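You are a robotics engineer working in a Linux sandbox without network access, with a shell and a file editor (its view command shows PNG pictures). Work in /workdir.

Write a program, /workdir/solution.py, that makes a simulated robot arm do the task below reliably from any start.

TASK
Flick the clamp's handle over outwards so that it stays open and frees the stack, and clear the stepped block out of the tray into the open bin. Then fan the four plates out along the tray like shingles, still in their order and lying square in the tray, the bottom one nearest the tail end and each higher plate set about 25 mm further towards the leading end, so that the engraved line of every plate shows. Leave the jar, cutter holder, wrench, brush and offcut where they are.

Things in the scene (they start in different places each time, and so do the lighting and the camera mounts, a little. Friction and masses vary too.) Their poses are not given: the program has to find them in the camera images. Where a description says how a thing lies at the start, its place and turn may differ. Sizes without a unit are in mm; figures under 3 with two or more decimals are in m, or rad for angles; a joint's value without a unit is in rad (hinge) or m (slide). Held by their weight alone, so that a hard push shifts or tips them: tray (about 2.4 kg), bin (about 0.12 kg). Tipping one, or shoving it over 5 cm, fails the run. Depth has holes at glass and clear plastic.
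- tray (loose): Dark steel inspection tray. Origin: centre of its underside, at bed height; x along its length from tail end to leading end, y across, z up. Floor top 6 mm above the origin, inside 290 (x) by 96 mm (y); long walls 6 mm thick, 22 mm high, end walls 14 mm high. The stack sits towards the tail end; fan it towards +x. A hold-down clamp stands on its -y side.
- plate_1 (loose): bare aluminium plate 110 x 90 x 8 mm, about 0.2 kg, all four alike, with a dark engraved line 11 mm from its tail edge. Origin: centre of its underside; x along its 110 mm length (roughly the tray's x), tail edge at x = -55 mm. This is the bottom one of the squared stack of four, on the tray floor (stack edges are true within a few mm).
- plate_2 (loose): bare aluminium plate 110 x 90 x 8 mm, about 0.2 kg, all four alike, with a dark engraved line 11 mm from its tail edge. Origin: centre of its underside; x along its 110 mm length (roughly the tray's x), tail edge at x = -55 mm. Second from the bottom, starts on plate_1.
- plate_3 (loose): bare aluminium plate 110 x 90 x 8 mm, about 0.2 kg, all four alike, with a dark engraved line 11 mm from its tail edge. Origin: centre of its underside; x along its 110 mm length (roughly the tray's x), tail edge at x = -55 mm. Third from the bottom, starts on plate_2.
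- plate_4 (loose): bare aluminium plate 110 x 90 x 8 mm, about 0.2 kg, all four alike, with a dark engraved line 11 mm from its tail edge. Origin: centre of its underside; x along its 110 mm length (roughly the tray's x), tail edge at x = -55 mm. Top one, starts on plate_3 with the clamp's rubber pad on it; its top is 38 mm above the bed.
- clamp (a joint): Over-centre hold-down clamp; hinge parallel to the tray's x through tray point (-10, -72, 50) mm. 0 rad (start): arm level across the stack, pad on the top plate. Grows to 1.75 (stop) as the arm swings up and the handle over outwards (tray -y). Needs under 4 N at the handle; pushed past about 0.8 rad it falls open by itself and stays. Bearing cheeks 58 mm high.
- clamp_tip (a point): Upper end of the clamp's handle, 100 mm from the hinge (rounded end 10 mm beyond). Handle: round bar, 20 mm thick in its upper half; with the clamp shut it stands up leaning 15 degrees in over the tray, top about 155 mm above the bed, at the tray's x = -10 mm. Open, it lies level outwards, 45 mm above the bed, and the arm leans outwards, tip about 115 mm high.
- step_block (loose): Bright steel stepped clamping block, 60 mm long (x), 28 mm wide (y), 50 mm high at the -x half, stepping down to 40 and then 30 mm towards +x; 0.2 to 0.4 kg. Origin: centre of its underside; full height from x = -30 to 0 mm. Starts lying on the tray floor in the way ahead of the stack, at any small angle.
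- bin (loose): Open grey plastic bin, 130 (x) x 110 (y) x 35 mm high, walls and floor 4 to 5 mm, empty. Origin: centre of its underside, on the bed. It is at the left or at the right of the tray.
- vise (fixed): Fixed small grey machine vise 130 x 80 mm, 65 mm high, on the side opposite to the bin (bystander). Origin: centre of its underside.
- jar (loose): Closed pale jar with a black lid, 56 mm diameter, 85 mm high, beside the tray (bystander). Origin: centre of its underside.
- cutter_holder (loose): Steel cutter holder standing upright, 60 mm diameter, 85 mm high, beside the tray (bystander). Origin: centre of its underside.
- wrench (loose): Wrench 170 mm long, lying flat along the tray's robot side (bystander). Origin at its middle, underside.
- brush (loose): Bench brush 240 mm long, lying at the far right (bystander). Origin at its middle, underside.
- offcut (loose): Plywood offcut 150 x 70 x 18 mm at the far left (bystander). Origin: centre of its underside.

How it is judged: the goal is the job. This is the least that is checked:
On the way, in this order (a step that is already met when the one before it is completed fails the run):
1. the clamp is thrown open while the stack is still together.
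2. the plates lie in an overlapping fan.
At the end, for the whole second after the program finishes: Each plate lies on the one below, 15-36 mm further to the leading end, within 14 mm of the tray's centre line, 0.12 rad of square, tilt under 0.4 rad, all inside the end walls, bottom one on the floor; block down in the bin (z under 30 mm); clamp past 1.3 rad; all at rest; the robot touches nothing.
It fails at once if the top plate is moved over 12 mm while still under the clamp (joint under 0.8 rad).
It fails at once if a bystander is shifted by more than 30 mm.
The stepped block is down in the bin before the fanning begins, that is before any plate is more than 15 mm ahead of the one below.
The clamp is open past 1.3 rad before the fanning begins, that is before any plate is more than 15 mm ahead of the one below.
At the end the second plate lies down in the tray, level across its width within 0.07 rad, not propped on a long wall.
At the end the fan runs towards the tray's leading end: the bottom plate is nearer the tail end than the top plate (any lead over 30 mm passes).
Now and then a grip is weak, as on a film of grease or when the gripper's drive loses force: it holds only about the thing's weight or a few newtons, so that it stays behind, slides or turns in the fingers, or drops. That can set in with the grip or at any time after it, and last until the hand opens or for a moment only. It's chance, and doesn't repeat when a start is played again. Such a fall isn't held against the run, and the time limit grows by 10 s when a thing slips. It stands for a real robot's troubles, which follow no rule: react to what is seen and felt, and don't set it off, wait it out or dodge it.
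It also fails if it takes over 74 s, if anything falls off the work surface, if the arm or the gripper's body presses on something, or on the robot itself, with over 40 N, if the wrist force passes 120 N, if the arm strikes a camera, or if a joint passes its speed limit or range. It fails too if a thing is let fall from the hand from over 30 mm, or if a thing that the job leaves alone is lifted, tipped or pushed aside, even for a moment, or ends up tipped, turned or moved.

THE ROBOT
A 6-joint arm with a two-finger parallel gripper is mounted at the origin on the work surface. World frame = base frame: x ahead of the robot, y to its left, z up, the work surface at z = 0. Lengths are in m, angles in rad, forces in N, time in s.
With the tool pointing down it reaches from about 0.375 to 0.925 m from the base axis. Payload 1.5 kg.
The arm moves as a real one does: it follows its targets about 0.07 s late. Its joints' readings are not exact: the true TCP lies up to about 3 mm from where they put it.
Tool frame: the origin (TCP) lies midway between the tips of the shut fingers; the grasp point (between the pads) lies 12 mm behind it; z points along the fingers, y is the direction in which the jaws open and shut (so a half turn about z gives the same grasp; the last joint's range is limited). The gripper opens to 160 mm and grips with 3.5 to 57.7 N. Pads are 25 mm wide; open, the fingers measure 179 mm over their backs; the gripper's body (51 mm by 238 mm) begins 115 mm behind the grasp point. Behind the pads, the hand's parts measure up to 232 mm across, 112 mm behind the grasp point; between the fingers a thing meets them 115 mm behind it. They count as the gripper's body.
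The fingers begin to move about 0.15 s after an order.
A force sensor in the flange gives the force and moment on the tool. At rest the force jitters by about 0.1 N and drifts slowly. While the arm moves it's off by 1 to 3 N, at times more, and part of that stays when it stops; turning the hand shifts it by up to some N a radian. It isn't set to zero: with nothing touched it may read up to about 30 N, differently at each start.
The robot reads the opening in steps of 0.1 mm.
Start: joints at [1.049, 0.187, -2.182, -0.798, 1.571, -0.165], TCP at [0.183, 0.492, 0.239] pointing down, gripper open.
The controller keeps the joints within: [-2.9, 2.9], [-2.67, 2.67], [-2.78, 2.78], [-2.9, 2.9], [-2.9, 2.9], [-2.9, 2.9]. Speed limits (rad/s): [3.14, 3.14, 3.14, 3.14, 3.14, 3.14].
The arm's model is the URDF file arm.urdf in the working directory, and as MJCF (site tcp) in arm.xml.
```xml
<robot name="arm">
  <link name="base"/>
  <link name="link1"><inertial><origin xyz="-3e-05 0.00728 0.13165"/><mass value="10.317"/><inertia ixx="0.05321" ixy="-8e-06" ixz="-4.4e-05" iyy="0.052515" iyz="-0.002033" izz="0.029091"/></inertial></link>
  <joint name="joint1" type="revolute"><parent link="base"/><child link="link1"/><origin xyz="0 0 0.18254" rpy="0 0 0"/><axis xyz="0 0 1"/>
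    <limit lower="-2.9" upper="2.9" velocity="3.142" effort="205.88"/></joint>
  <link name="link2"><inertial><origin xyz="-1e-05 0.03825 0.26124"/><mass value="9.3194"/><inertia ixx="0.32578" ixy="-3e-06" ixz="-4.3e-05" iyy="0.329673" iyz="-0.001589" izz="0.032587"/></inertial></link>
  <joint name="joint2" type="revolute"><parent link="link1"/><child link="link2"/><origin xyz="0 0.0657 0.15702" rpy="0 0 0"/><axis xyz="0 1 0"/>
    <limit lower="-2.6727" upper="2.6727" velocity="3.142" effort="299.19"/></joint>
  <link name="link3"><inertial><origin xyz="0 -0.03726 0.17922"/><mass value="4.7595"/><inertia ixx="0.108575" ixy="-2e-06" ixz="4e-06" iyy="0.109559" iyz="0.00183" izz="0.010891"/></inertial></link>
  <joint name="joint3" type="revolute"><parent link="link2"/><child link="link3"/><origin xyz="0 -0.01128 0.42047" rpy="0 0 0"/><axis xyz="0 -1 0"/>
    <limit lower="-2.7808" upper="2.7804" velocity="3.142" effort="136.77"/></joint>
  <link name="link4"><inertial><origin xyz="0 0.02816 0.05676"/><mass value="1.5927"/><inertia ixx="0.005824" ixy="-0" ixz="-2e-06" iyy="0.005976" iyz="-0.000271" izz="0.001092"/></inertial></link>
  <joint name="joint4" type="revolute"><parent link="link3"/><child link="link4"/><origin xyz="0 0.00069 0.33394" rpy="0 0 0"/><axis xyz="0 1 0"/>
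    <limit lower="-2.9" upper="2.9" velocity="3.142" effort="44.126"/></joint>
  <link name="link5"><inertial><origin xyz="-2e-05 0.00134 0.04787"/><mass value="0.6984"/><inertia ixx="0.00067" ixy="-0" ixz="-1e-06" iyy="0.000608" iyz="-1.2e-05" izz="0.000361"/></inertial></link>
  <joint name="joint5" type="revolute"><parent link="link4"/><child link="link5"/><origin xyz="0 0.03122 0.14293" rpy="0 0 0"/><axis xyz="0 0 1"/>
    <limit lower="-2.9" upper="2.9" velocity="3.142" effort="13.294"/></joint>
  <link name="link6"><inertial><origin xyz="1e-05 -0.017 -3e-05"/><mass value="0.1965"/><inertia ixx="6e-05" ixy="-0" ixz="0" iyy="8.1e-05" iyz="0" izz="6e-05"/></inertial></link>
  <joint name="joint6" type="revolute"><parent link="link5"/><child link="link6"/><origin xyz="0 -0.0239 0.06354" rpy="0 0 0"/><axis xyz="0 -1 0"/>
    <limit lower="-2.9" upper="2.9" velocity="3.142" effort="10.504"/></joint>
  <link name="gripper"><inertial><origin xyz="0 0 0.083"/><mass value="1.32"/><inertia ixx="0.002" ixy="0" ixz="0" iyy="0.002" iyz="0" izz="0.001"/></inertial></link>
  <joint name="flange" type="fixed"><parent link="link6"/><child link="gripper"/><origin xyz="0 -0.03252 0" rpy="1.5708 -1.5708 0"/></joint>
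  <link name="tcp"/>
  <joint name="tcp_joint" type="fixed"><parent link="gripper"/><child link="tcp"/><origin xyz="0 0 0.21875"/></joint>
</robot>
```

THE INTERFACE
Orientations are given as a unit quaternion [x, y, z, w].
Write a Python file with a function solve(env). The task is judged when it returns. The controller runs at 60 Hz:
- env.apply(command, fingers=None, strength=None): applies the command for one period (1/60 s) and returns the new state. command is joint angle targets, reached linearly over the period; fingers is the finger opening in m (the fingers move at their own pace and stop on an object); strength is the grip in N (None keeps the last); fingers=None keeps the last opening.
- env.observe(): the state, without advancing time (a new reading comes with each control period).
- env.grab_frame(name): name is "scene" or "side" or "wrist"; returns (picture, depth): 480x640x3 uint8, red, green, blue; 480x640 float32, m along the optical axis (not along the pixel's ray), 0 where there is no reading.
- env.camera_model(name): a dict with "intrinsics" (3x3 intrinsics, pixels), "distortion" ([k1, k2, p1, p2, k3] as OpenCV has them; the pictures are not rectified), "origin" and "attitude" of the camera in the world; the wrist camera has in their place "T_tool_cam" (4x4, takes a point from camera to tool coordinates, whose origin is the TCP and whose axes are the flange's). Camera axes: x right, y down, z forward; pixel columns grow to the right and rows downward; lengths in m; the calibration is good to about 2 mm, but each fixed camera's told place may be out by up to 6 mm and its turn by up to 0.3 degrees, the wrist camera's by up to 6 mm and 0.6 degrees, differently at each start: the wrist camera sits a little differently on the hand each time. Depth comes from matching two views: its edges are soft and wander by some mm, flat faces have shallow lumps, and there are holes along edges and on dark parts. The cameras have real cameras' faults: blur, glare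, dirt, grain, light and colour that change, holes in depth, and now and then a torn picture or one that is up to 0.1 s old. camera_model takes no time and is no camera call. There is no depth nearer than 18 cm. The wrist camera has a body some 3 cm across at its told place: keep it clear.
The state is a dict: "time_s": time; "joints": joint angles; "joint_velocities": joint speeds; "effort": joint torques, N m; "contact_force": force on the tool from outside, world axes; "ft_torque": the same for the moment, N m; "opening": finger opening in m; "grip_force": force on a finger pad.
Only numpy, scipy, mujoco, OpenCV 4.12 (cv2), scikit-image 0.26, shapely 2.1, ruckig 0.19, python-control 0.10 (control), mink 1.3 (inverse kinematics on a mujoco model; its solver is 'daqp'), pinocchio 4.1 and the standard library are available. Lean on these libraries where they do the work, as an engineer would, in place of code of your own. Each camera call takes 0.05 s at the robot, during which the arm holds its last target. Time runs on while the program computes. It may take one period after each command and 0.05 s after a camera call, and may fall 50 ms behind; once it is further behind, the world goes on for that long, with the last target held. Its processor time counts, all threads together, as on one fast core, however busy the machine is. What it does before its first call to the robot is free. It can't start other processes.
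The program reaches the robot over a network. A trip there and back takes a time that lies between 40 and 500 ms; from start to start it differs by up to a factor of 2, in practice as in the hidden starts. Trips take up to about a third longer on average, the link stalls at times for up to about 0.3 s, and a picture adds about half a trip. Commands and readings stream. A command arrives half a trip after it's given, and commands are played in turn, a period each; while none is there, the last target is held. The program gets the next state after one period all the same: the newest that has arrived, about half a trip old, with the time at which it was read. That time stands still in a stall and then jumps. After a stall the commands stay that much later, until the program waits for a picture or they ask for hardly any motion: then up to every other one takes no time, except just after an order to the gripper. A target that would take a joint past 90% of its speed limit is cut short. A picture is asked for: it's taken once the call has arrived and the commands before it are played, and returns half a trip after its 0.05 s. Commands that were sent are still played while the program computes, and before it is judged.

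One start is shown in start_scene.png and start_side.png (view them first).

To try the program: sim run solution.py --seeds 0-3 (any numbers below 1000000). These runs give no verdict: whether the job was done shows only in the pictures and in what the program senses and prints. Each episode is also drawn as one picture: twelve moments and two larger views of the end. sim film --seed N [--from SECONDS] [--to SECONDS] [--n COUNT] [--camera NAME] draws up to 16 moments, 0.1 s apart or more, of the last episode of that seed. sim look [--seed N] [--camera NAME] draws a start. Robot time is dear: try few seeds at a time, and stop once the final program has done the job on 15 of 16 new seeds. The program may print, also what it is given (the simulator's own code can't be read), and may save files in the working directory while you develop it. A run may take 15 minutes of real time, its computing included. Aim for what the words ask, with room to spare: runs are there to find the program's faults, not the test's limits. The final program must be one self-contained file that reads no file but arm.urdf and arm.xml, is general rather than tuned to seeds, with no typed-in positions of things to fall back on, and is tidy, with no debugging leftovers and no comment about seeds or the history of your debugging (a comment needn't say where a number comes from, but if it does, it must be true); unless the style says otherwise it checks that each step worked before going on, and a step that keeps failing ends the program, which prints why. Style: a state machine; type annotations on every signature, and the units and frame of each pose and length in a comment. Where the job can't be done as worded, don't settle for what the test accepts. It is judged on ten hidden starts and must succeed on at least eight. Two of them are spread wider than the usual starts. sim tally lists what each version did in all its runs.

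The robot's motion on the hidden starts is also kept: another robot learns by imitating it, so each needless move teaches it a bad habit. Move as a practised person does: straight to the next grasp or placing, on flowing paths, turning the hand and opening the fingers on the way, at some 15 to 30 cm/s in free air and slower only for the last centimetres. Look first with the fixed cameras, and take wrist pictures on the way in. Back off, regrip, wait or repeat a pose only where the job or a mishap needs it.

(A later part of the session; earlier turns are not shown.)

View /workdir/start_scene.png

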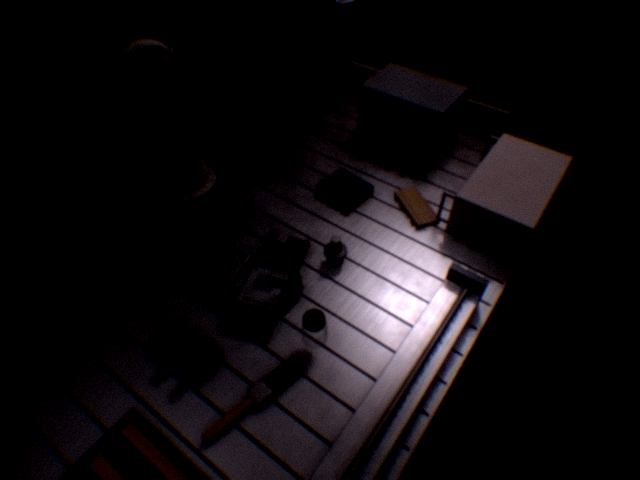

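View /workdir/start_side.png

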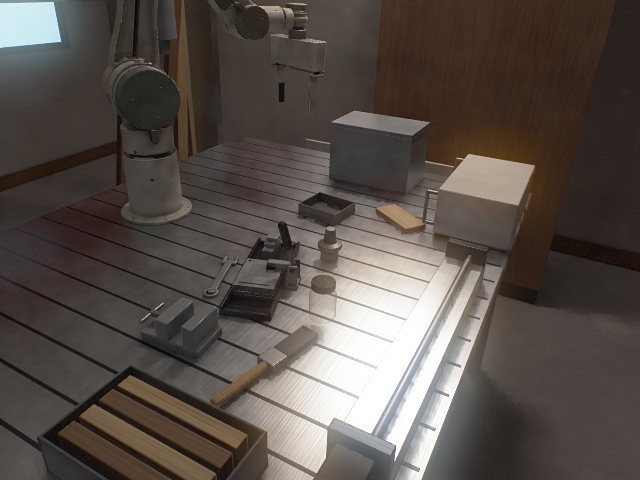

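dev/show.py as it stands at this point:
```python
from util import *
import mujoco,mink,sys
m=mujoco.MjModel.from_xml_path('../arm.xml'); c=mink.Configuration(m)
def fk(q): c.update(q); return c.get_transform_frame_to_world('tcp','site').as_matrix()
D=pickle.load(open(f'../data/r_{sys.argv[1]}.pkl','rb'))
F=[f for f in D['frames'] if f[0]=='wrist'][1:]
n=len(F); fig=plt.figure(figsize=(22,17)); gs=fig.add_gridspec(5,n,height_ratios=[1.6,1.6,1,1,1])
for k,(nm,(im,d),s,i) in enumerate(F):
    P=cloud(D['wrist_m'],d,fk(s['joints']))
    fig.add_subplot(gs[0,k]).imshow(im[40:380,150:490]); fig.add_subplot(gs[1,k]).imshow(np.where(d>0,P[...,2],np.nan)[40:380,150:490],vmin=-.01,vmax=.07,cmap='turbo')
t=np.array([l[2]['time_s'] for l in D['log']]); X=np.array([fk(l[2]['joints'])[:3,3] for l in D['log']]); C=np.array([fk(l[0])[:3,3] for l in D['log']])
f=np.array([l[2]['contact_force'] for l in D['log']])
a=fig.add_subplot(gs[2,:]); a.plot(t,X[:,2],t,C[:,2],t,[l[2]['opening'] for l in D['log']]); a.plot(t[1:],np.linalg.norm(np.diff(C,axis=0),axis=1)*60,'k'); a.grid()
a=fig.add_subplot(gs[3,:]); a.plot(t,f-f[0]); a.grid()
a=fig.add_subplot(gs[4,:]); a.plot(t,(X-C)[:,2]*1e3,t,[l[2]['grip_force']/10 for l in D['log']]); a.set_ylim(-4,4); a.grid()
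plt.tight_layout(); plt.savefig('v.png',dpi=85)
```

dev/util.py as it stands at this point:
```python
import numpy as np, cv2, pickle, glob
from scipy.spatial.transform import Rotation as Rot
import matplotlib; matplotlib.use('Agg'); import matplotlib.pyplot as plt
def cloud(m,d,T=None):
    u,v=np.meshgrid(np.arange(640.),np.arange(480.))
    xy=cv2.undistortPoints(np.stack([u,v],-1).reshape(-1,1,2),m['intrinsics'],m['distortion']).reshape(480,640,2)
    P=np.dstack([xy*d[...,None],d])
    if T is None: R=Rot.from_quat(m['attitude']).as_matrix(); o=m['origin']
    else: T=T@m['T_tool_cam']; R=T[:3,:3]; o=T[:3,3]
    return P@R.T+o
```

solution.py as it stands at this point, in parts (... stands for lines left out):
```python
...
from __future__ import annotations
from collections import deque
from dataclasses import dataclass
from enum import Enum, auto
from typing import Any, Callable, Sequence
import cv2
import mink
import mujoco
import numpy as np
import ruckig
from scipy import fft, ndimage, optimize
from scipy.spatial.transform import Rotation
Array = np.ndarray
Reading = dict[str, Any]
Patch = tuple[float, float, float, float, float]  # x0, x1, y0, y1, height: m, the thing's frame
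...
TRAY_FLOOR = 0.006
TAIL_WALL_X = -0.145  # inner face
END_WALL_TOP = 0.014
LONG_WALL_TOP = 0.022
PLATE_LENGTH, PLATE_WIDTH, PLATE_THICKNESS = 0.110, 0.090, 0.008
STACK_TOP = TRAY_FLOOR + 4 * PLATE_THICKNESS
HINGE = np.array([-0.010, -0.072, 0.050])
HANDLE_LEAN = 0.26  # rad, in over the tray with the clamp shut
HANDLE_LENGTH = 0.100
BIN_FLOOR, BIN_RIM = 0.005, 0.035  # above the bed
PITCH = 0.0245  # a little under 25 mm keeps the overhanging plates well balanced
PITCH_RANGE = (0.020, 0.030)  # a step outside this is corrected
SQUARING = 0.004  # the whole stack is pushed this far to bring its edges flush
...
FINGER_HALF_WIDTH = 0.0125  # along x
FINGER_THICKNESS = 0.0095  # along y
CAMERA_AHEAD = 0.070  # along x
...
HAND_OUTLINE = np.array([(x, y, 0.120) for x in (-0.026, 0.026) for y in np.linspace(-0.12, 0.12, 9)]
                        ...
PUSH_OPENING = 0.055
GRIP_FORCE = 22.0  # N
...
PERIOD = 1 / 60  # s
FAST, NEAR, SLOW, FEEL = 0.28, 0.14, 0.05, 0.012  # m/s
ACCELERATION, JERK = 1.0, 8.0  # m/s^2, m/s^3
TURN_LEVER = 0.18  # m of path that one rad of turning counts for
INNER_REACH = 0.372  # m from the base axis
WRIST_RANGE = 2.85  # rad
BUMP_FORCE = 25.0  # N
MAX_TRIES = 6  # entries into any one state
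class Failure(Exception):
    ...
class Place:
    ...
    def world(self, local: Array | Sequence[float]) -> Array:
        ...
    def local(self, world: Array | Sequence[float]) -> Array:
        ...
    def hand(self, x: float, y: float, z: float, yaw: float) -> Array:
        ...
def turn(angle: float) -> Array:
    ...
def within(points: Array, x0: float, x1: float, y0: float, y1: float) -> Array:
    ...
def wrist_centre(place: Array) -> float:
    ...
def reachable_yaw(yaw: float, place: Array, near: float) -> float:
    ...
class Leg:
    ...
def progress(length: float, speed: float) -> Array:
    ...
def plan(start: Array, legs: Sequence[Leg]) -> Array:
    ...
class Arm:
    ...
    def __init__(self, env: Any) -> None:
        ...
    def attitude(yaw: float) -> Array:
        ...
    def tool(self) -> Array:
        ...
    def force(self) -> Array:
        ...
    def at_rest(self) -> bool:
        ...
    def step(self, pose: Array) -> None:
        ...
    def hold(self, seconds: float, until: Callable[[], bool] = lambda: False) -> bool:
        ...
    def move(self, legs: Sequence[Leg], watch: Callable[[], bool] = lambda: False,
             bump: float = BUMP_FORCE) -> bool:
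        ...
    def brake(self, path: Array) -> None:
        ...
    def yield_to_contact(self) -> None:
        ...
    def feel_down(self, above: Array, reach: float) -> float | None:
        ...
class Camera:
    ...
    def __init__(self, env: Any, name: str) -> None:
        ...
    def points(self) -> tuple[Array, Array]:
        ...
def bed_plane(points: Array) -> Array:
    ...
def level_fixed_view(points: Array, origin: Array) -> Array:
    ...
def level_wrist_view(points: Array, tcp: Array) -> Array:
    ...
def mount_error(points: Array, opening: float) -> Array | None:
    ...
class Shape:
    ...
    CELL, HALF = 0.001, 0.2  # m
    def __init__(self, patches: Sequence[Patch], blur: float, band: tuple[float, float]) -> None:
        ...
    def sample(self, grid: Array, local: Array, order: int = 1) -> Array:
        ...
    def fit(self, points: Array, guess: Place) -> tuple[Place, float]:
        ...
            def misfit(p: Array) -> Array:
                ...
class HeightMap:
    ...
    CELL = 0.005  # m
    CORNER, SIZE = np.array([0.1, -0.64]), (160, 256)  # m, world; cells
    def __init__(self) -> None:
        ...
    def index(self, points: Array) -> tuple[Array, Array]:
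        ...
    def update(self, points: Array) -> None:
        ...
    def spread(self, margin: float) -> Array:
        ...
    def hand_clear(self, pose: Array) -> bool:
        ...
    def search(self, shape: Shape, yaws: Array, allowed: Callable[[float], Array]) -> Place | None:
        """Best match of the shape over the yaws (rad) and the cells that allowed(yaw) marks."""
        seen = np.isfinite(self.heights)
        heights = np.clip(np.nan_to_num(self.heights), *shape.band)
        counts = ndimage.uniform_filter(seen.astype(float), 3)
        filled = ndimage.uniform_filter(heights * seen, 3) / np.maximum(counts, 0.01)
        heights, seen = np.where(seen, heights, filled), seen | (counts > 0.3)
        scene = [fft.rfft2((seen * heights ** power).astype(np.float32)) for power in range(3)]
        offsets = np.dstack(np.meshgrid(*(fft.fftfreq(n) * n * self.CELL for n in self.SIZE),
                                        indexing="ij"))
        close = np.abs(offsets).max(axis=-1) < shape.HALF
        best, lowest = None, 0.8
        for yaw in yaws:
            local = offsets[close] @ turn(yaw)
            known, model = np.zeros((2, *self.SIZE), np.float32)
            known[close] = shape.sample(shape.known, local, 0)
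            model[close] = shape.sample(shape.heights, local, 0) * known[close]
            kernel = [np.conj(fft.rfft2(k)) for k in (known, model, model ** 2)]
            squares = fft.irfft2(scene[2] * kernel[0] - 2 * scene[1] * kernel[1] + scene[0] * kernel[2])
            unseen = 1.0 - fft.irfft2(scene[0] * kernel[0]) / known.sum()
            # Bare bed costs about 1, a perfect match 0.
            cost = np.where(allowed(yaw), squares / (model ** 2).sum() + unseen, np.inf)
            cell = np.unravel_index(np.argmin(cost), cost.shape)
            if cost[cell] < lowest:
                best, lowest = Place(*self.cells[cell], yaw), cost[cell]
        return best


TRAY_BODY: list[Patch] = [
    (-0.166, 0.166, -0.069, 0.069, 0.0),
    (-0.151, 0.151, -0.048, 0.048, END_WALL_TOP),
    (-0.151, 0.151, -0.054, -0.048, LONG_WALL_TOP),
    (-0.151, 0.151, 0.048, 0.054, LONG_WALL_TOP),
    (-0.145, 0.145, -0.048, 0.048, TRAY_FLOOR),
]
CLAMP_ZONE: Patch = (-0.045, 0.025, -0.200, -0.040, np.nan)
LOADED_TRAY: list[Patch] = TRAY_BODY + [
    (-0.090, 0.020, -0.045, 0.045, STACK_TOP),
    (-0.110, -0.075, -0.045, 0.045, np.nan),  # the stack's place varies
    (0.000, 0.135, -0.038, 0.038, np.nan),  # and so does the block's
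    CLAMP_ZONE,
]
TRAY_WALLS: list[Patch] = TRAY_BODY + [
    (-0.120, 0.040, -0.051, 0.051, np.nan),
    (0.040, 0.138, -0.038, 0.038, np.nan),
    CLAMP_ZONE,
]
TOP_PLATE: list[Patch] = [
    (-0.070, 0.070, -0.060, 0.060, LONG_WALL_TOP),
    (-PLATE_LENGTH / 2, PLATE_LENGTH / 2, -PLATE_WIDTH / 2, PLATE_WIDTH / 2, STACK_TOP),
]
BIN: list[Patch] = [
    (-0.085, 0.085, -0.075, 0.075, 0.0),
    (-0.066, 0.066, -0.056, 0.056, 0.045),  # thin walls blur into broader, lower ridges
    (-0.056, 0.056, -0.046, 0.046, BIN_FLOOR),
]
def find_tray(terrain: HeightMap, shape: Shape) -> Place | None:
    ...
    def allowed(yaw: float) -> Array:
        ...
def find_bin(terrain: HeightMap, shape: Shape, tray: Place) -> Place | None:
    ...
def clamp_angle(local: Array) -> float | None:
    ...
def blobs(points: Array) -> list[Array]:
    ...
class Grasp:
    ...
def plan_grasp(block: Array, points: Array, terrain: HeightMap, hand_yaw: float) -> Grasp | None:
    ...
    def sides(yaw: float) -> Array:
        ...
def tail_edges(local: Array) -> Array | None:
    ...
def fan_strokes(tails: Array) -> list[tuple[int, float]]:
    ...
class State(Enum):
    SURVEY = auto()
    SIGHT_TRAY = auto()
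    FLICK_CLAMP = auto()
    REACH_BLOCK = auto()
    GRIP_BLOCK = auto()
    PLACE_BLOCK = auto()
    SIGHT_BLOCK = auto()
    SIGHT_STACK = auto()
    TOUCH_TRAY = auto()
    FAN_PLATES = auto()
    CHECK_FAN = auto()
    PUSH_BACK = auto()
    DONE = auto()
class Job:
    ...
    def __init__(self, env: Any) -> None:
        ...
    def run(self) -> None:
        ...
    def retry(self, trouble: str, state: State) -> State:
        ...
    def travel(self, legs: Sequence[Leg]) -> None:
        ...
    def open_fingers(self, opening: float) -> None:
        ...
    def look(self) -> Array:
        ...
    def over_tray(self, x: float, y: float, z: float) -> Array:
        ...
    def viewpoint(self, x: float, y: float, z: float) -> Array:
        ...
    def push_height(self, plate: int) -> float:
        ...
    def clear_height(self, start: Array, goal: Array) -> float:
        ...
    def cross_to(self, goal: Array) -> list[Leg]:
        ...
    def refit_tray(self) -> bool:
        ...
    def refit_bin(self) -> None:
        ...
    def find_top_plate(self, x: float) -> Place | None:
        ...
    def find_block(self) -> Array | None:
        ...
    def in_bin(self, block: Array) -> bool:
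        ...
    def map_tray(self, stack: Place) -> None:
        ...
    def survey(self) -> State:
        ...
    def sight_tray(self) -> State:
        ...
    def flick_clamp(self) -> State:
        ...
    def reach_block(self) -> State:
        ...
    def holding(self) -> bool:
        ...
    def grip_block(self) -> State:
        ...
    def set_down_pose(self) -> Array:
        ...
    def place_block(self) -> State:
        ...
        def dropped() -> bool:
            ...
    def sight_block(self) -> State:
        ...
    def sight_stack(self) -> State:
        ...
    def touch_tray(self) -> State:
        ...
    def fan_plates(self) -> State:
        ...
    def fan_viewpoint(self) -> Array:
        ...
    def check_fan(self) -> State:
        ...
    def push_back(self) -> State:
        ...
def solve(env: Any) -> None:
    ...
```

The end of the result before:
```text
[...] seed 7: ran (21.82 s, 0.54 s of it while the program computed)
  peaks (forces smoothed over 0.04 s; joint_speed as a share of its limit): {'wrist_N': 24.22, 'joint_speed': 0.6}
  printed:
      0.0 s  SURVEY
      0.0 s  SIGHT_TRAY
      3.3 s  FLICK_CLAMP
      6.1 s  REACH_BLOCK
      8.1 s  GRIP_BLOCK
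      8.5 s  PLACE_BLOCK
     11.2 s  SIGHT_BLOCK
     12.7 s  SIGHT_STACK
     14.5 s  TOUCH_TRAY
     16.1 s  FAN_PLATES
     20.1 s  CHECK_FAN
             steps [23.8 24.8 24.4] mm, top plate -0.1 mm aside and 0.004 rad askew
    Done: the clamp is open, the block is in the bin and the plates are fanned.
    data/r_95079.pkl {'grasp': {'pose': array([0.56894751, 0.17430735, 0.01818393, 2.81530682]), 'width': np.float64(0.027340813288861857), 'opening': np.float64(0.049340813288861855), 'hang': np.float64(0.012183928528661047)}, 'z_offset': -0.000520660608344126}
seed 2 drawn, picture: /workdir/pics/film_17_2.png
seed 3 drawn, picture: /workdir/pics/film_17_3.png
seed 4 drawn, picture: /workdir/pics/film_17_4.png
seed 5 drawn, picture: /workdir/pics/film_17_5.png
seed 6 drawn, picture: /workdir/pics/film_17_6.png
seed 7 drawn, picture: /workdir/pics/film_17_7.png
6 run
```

```bash
cd /workdir/dev; python show.py 97264; cp v.png v1.png; cat > off2.py <<'E'
from util import *
import sys,os,time; os.chdir('..'); sys.path.insert(0,'.')
import solution as S
class Env:
    def __init__(s,D): s.D=D; s.st=D['s'] if 's' in D else D['frames'][0][2]
    def observe(s): return s.st
    def camera_model(s,n): return s.D[n+'_m']
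    def grab_frame(s,n):
        if 's' in s.D: return s.D[n][0]
        f=s.D['frames'].pop(0); s.st=f[2]; return f[1]
if __name__=='__main__':
  fs=sorted(glob.glob('data/p0_*'))+sorted(glob.glob('data/p1_*'))+sorted(glob.glob('data/r_*'))
  fs=fs[int(sys.argv[1]):][:18]
  fig,ax=plt.subplots(3,6,figsize=(24,16)); ax=list(ax.flat)
  def box(a,p,x,y): a.plot(*p.world([[-x,-y],[x,-y],[x,y],[-x,y],[-x,-y]]).T,'w',lw=1)
  for f in fs:
    D=pickle.load(open(f,'rb')); e=Env(D); J=S.Job(e); t=time.process_time(); r=J.survey()
    if not hasattr(J,'bin'): print(f,r); continue
    print(f[-12:],round(time.process_time()-t,2),np.round(list(vars(J.tray).values()),3),np.round(list(vars(J.bin).values()),3),*([np.round(np.subtract(list(vars(getattr(J,k)).values()),list(D['job'][k].values())),3) for k in('tray','bin')] if 'job' in D else []))
    a=ax.pop(0); a.imshow(J.terrain.heights.T,origin='lower',extent=(.0975,.8975,-.6425,.6375),vmin=-.01,vmax=.07,cmap='turbo'); box(a,J.tray,.151,.054); box(a,J.bin,.065,.055); a.set_ylim(-.45,.55)
  plt.tight_layout(); plt.savefig('dev/v.png',dpi=85)
E
export OMP_NUM_THREADS=1 OPENBLAS_NUM_THREADS=1; python off2.py 0
```

View /workdir/dev/v1.png

View /workdir/dev/v.png

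```text
21090604.pkl 0.27 [ 0.566 -0.042  1.232] [ 0.485  0.33  -0.034]
21091034.pkl 0.28 [ 0.519 -0.102  1.642] [0.447 0.308 2.945]
21091234.pkl 0.32 [ 0.439 -0.081  2.292] [0.314 0.368 2.796]
21092060.pkl 0.3 [ 0.558 -0.065  1.162] [ 0.438 -0.321  3.027]
21097036.pkl 0.35 [0.493 0.114 1.213] [0.415 0.364 2.943]
21097148.pkl 0.39 [0.464 0.092 1.373] [ 0.352 -0.305  0.133]
p1_95654.pkl 0.4 [ 0.612 -0.125  0.205] [ 0.139 -0.316  1.874]
p1_95933.pkl 0.34 [ 0.531 -0.156  0.308] [0.316 0.366 2.83 ]
p1_97584.pkl 0.45 [ 0.528 -0.122  3.02 ] [ 0.122 -0.301  1.656]
/r_95079.pkl 0.42 [ 0.35   0.534 -1.34 ] [0.353 0.052 2.217] [-0.197  0.45  -2.709] [ 0.    -0.183 -0.707]
/r_95654.pkl 0.44 [ 0.606 -0.097  1.031] [0.722 0.057 1.617] [ 0.05  -0.032 -0.157] [ 0.287  0.38  -1.421]
/r_95820.pkl 0.47 [ 0.474 -0.111  0.493] [0.677 0.027 1.67 ] [ 0.062 -0.041 -0.997] [ 0.318 -0.261  1.767]
/r_95933.pkl 0.36 [ 0.497 -0.117  1.826] [0.316 0.367 2.831] [ 0.043 -0.042 -0.144] [ 0.004 -0.002  0.03 ]
/r_96287.pkl 0.33 [0.185 0.615 4.608] [ 0.79  -0.249  1.367] [-0.249  0.527  2.713] [0.438 0.058 1.207]
/r_97264.pkl 0.39 [0.675 0.168 1.994] [ 0.302 -0.133  1.943] [0.179 0.052 0.75 ] [-0.105 -0.494 -1.007]
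/r_97507.pkl 0.6 [ 0.554 -0.088  0.602] [ 0.808 -0.124  1.337] [ 0.045  0.011 -1.057] [ 0.373 -0.433 -1.616]
/r_97584.pkl 0.48 [ 0.629 -0.076  0.742] [ 0.109 -0.311  1.59 ] [ 0.072 -0.035 -0.504] [-0.368 -0.639  1.622]
```

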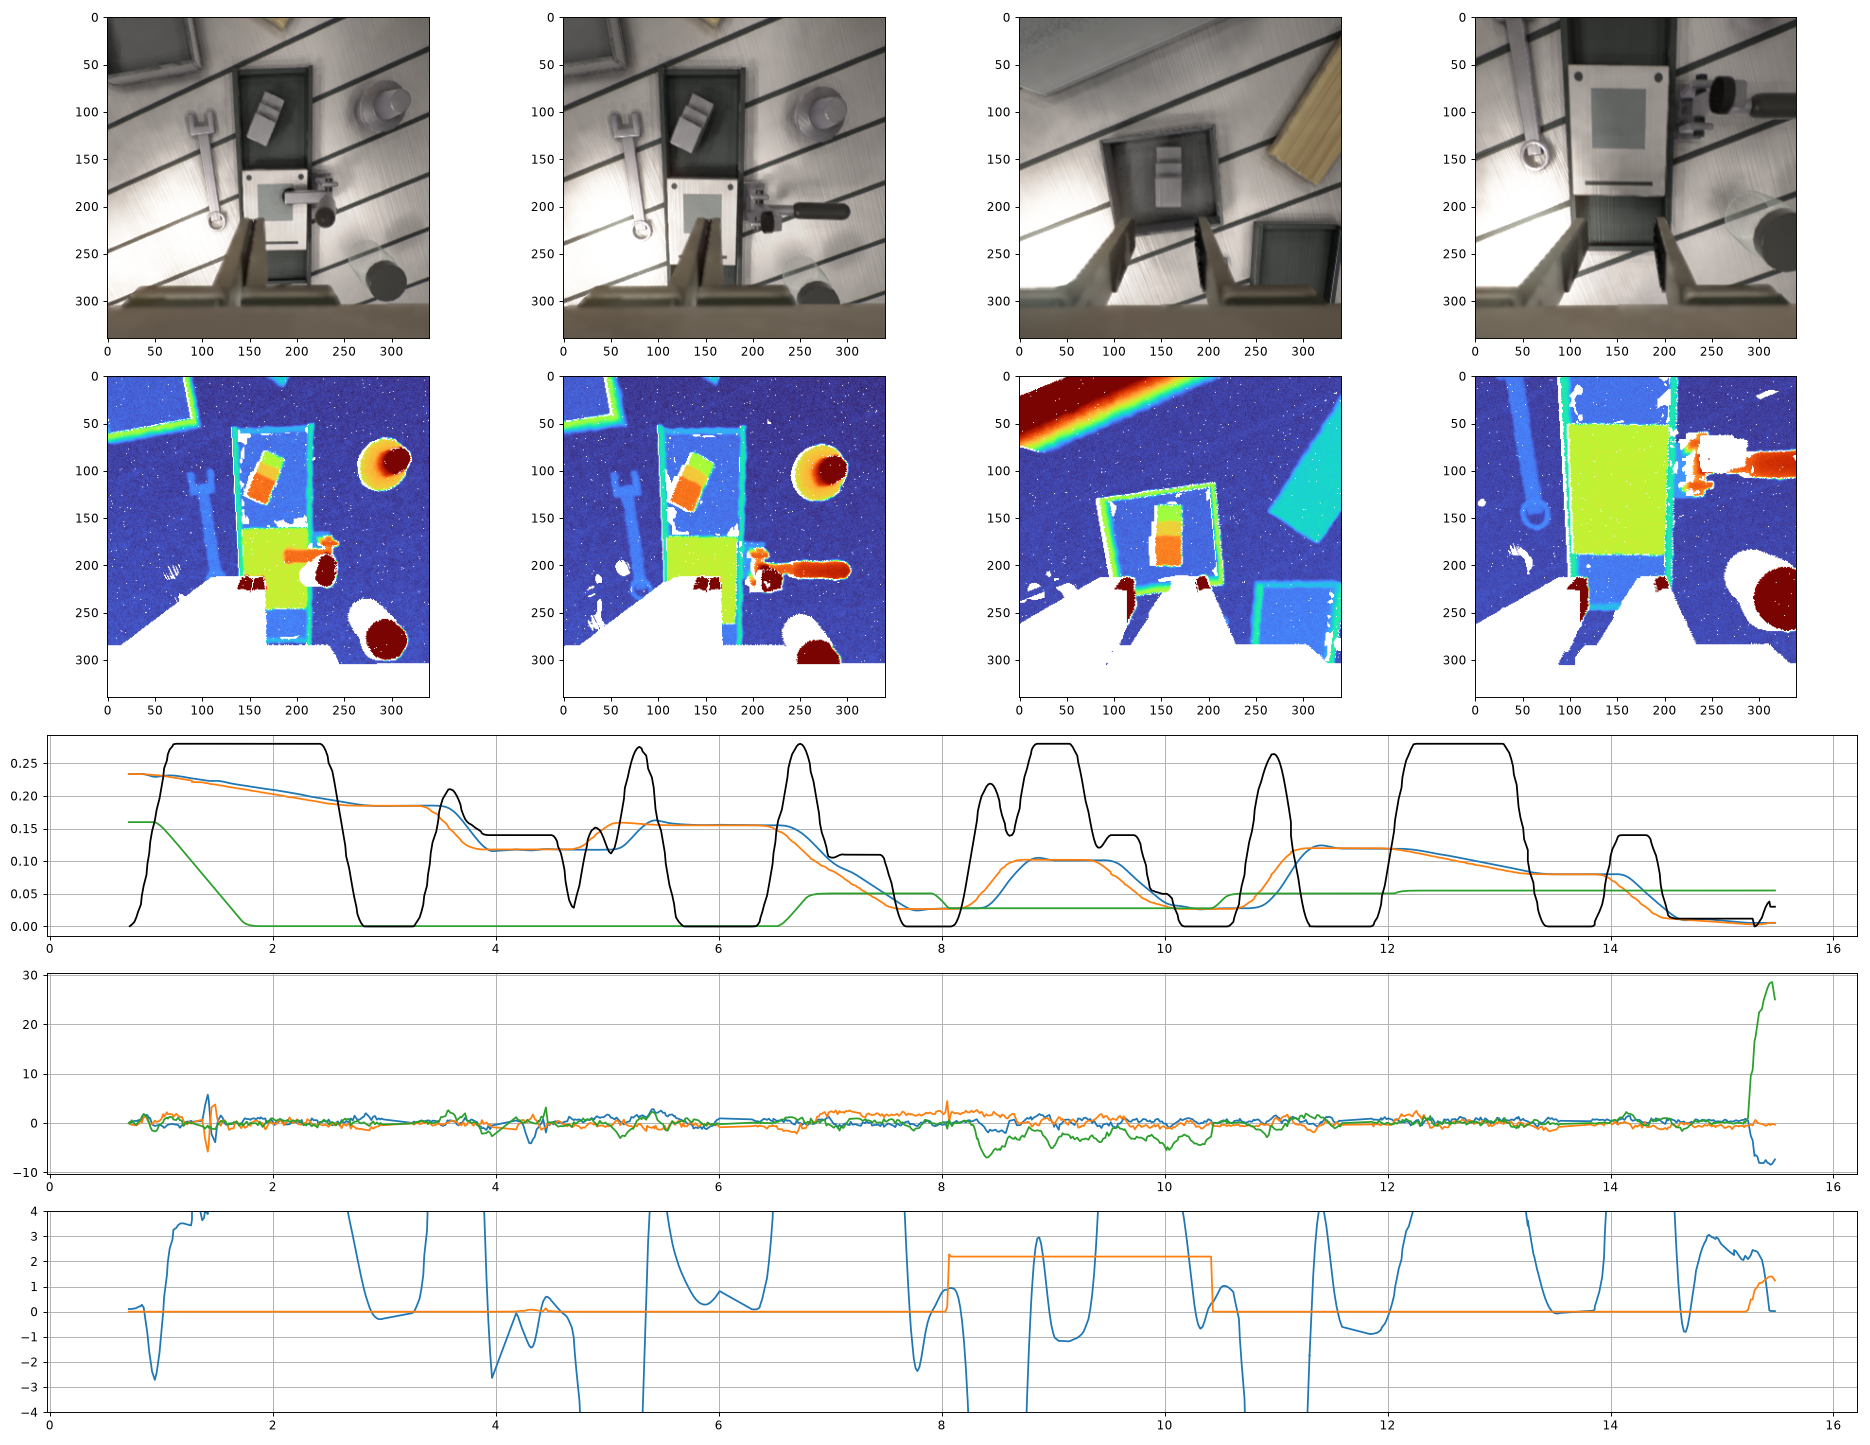

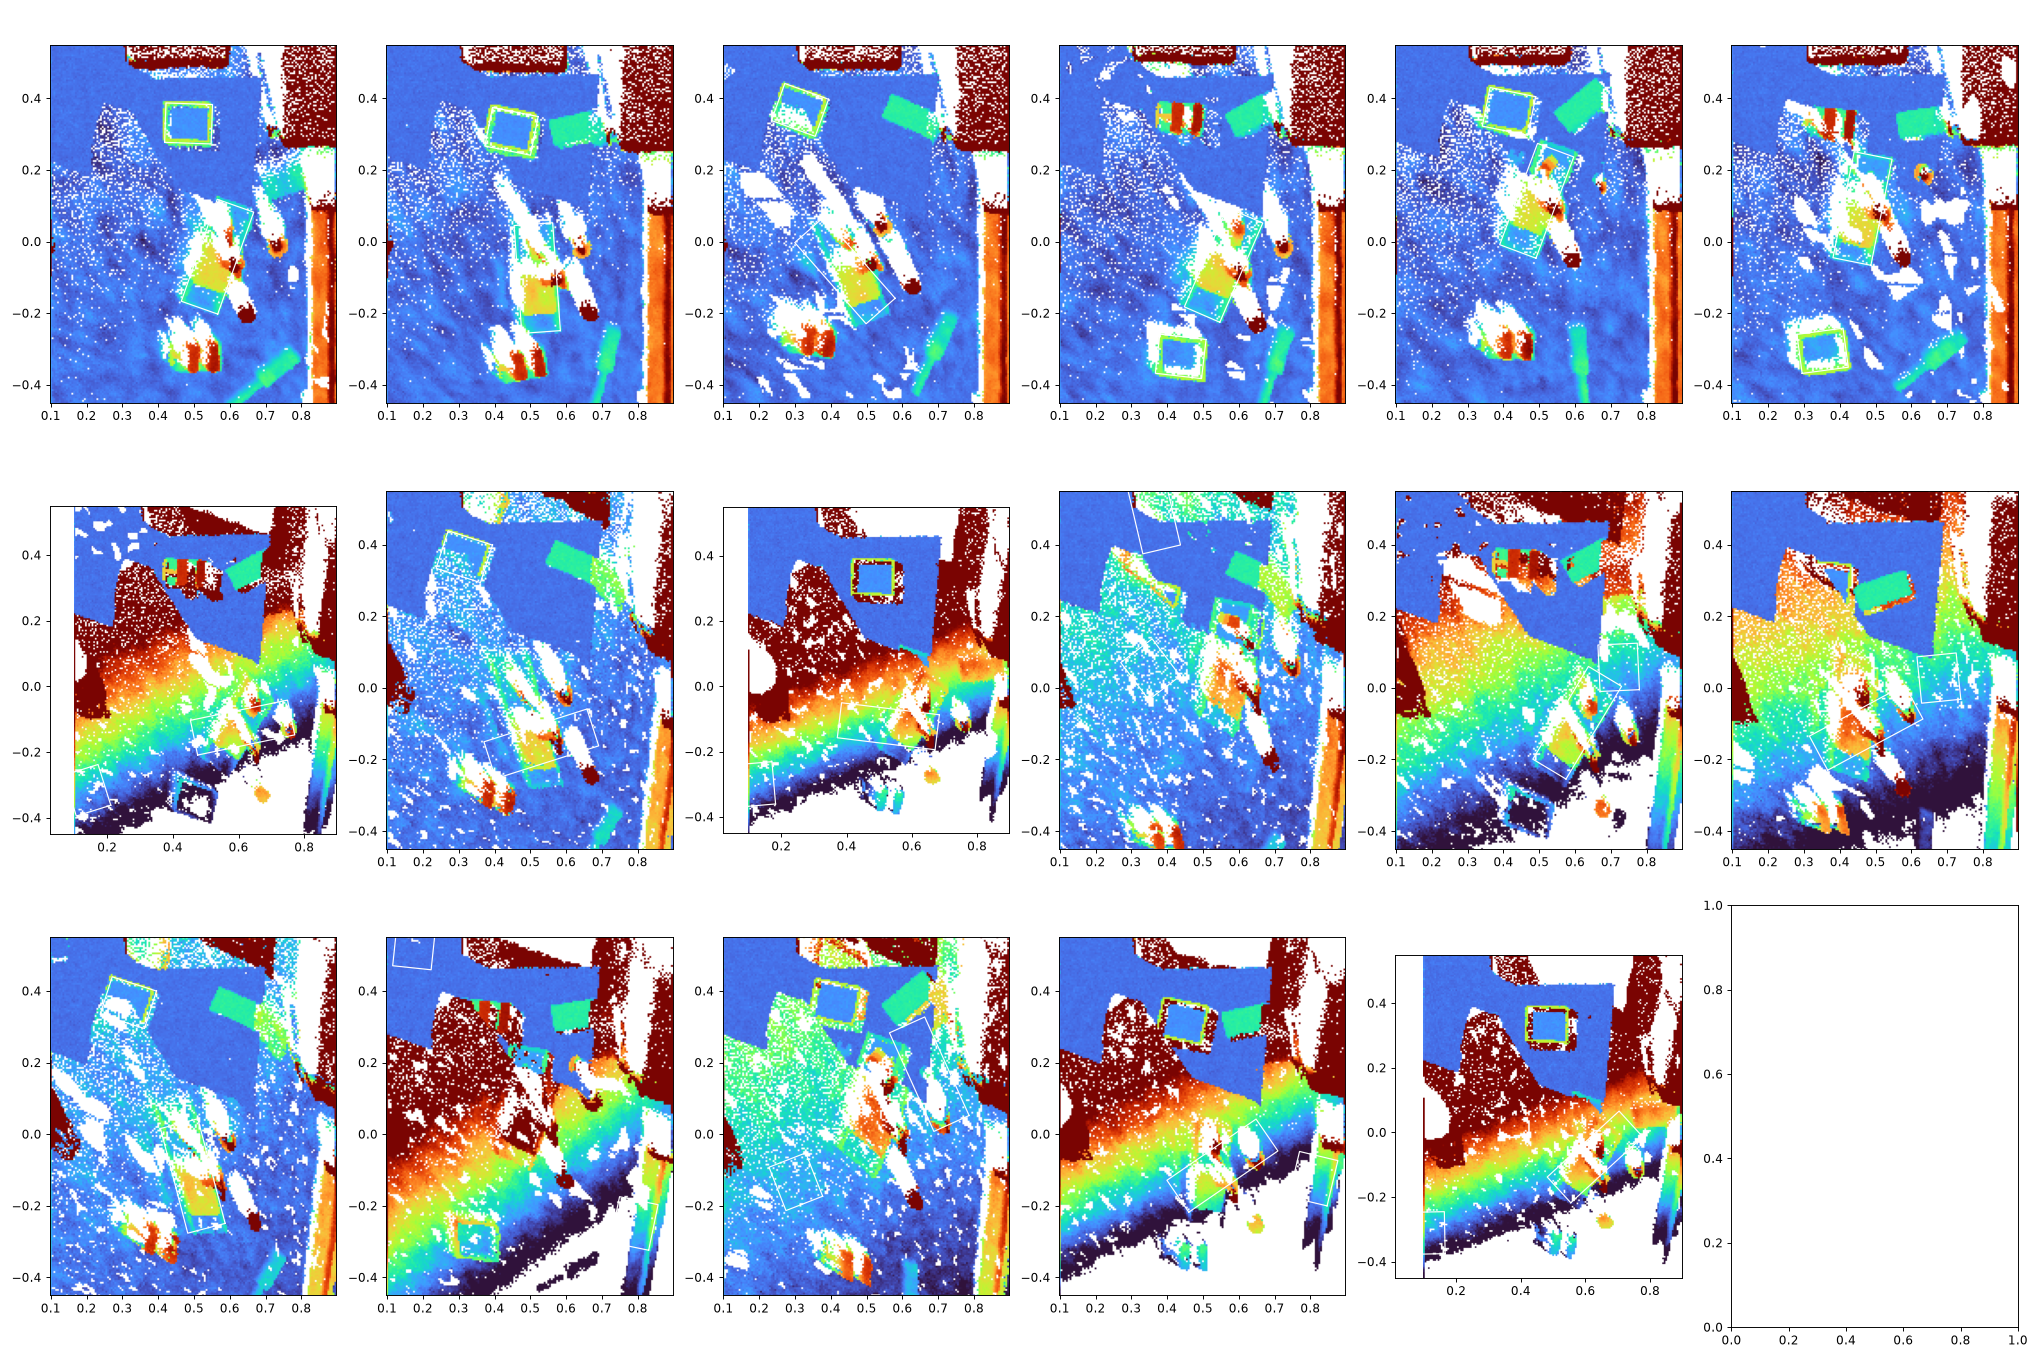

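```bash
cd /workdir/dev; sed -i 's/J=S.Job(e); /J=S.Job(e); J.tries[S.State.SURVEY]=1; /' off1.py off2.py; export OMP_NUM_THREADS=1 OPENBLAS_NUM_THREADS=1; python off2.py 0
```

View /workdir/dev/v.png

```text
21090604.pkl 0.35 [ 0.557 -0.036  1.231] [ 0.486  0.329 -0.029]
21091034.pkl 0.32 [ 0.511 -0.097  1.637] [0.445 0.31  2.916]
21091234.pkl 0.3 [ 0.456 -0.073  1.937] [0.311 0.37  2.818]
21092060.pkl 0.31 [ 0.553 -0.062  1.159] [ 0.432 -0.323  3.035]
21097036.pkl 0.31 [0.493 0.119 1.223] [0.415 0.365 2.939]
21097148.pkl 0.28 [0.465 0.088 1.389] [ 0.352 -0.308  0.149]
p1_95654.pkl 0.31 [ 0.553 -0.062  1.159] [ 0.432 -0.323  3.035]
p1_95933.pkl 0.31 [ 0.456 -0.073  1.937] [0.309 0.37  2.815]
p1_97584.pkl 0.34 [ 0.557 -0.036  1.231] [ 0.486  0.329 -0.029]
/r_95079.pkl 0.33 [0.547 0.088 1.337] [0.35  0.248 2.811] [ 0.     0.005 -0.032] [-0.003  0.013 -0.112]
/r_95654.pkl 0.31 [ 0.554 -0.061  1.158] [ 0.434 -0.322  3.047] [-0.002  0.004 -0.03 ] [-0.001  0.     0.009]
/r_95820.pkl 0.32 [ 0.415 -0.069  1.478] [ 0.371  0.292 -0.096] [ 0.003  0.    -0.012] [0.012 0.003 0.   ]
/r_95933.pkl 0.32 [ 0.457 -0.074  1.947] [0.313 0.369 2.794] [ 0.004  0.001 -0.023] [ 0.001  0.    -0.007]
/r_96287.pkl 0.3 [0.464 0.087 1.397] [ 0.351 -0.308  0.16 ] [ 0.03  -0.001 -0.498] [0. 0. 0.]
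/r_97264.pkl 0.31 [0.492 0.118 1.216] [0.416 0.365 2.944] [-0.004  0.002 -0.028] [ 0.009  0.004 -0.006]
/r_97507.pkl 0.31 [ 0.512 -0.098  1.643] [0.445 0.31  2.932] [ 0.002  0.    -0.016] [ 0.011  0.001 -0.02 ]
/r_97584.pkl 0.32 [ 0.558 -0.036  1.228] [ 0.486  0.33  -0.053] [ 0.     0.005 -0.019] [ 0.009  0.003 -0.021]
```

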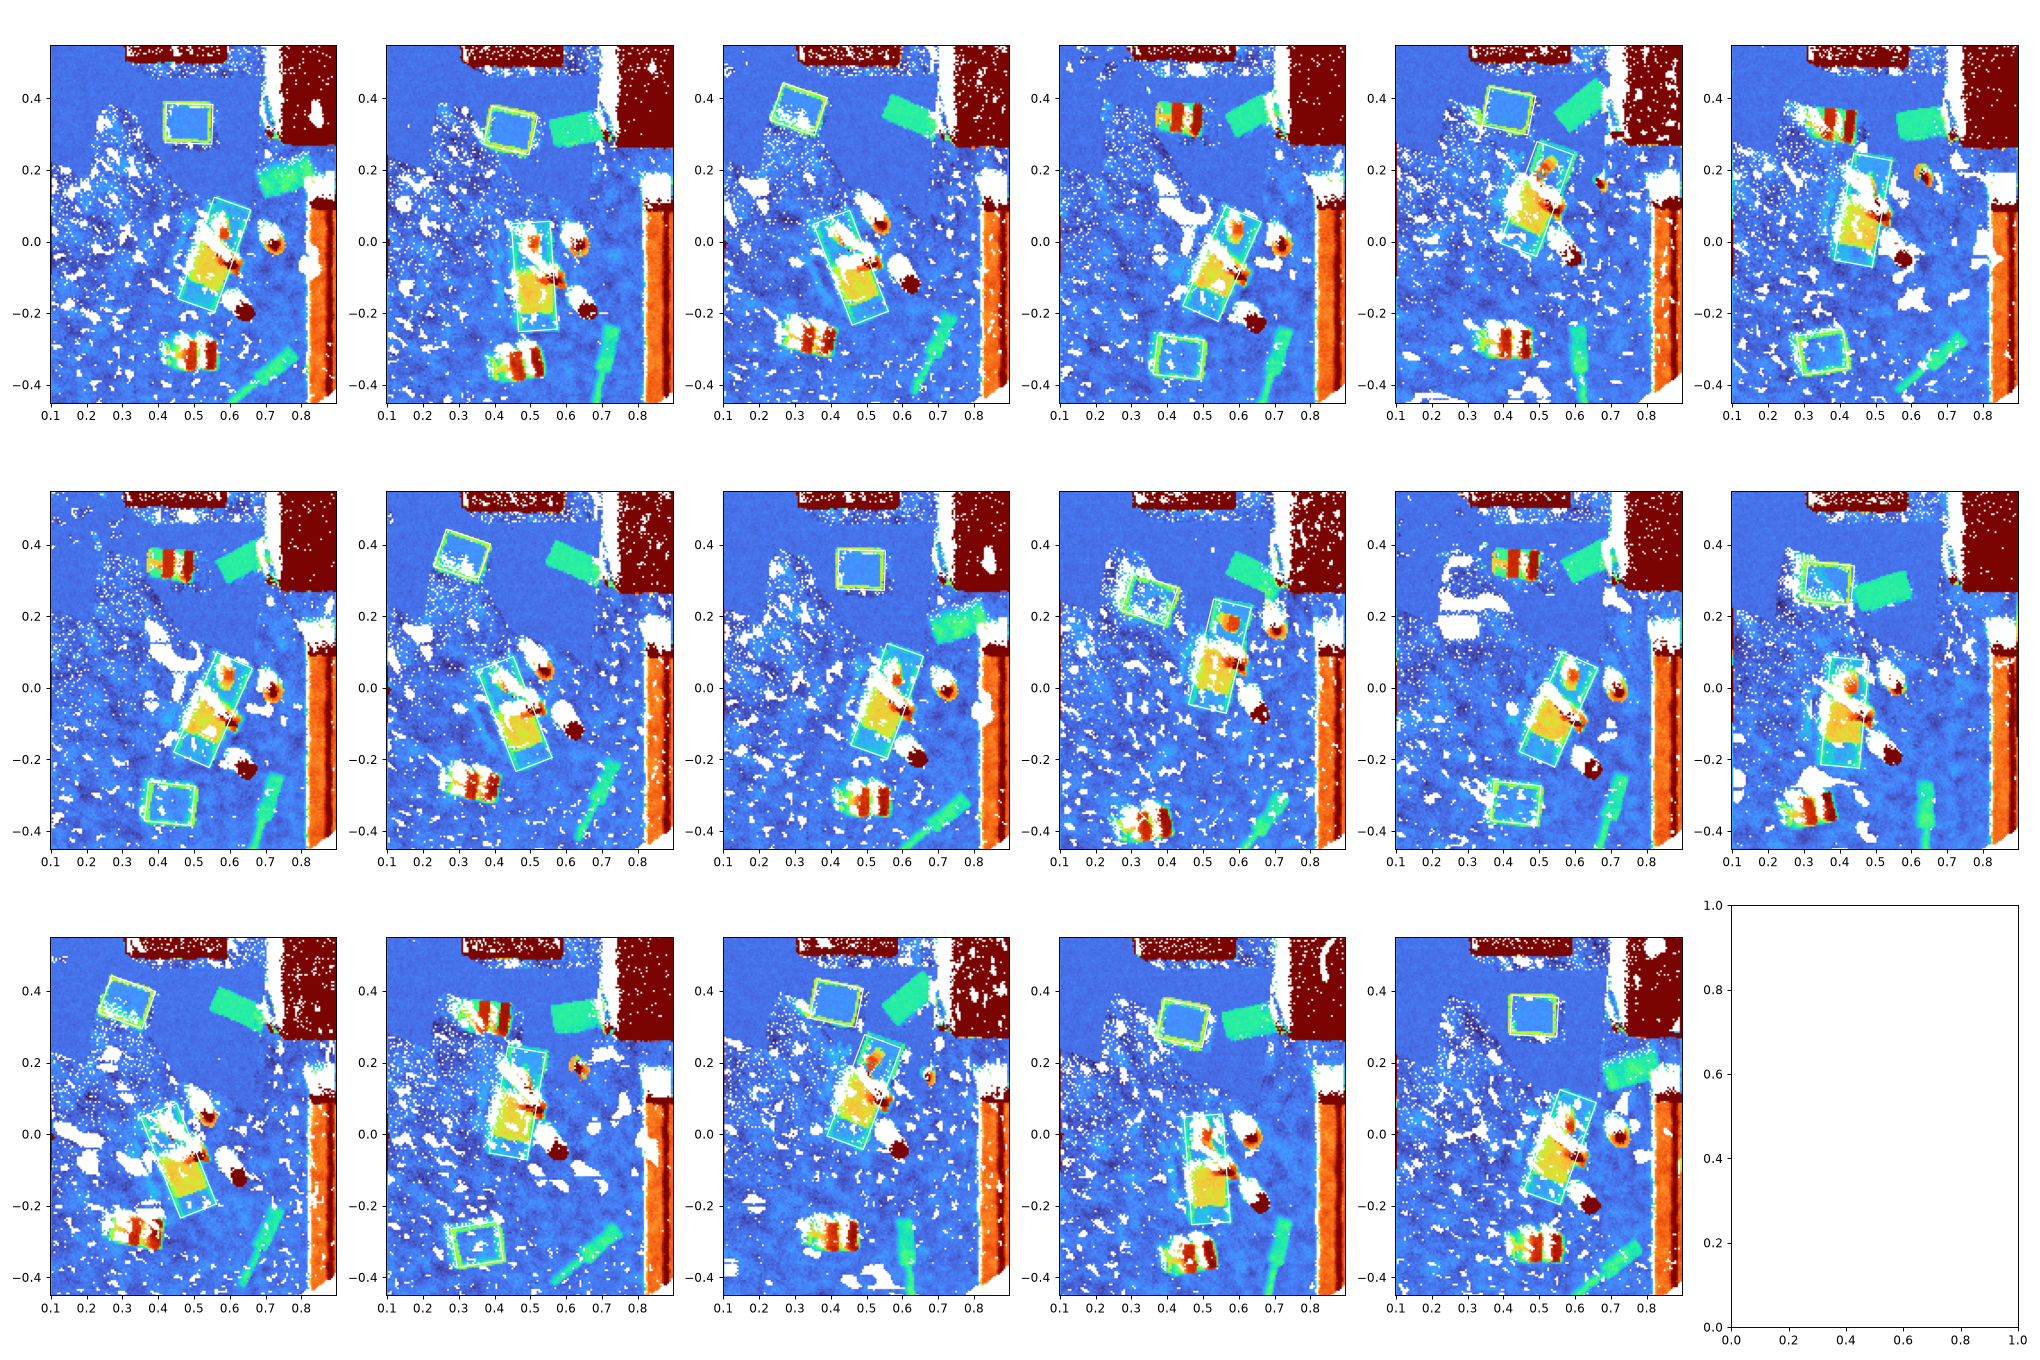

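```bash
cd /workdir/dev; cat > off3.py <<'E'
from off2 import *
import inspect,textwrap
src=textwrap.dedent(inspect.getsource(S.HeightMap.search)).replace("        if cost[cell] < lowest:","        LOG.append((yaw,cost[cell],unseen[cell],*self.cells[cell]))\n        if cost[cell] < lowest:")
S.LOG=[]; exec(src,vars(S)); S.HeightMap.search=S.search
fs=sorted(glob.glob('data/p0_*'))+sorted(glob.glob('data/r_*'))
fig,ax=plt.subplots(2,figsize=(16,12))
for f in fs:
    D=pickle.load(open(f,'rb')); J=S.Job(Env(D)); J.tries[S.State.SURVEY]=1; S.LOG.clear(); J.survey(); L=np.array(S.LOG)
    T,B=L[:60],L[60:]; b=T[T[:,1].argmin()]; d=(T[:,0]-b[0]+np.pi)%(2*np.pi)-np.pi; o=np.argsort(d)
    ax[0].plot(d[o],T[o,1]); ax[1].plot(B[:,0],B[:,1]); print(f[-12:],b.round(3),T[abs(d)>.35,1].min().round(3),B[B[:,1].argmin()].round(3))
plt.savefig('dev/v.png',dpi=70)
E
export OMP_NUM_THREADS=1 OPENBLAS_NUM_THREADS=1; python off3.py
```

View /workdir/dev/v.png

```text
21090604.pkl [ 1.361  0.206  0.076  0.545 -0.035] 0.318 [0.    0.212 0.001 0.48  0.335]
21091034.pkl [ 1.676  0.182  0.063  0.51  -0.095] 0.202 [2.967 0.293 0.004 0.445 0.315]
21091234.pkl [ 1.99   0.144  0.055  0.455 -0.075] 0.163 [2.793 0.231 0.056 0.31  0.37 ]
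21092060.pkl [ 1.152  0.232  0.124  0.555 -0.06 ] 0.376 [ 2.967  0.282  0.01   0.435 -0.325]
21097036.pkl [1.361 0.278 0.138 0.485 0.125] 0.371 [2.967 0.351 0.009 0.41  0.37 ]
21097148.pkl [1.361 0.253 0.119 0.465 0.09 ] 0.27 [ 0.175  0.198  0.02   0.355 -0.31 ]
/r_95079.pkl [1.361 0.236 0.082 0.55  0.095] 0.272 [2.793 0.415 0.071 0.355 0.245]
/r_95654.pkl [ 1.152  0.217  0.086  0.55  -0.06 ] 0.26 [ 2.967  0.307  0.049  0.435 -0.325]
/r_95820.pkl [ 1.466  0.254  0.123  0.415 -0.065] 0.359 [0.    0.446 0.048 0.365 0.295]
/r_95933.pkl [ 1.99   0.169  0.065  0.455 -0.07 ] 0.235 [2.793 0.243 0.013 0.31  0.37 ]
/r_96287.pkl [1.361 0.272 0.139 0.465 0.09 ] 0.272 [ 0.175  0.256  0.043  0.355 -0.31 ]
/r_97264.pkl [1.361 0.234 0.099 0.48  0.115] 0.333 [2.967 0.304 0.017 0.41  0.37 ]
/r_97507.pkl [ 1.676  0.199  0.094  0.51  -0.095] 0.205 [2.967 0.35  0.019 0.445 0.315]
/r_97584.pkl [ 1.257  0.218  0.111  0.555 -0.035] 0.355 [0.    0.248 0.01  0.48  0.335]
```

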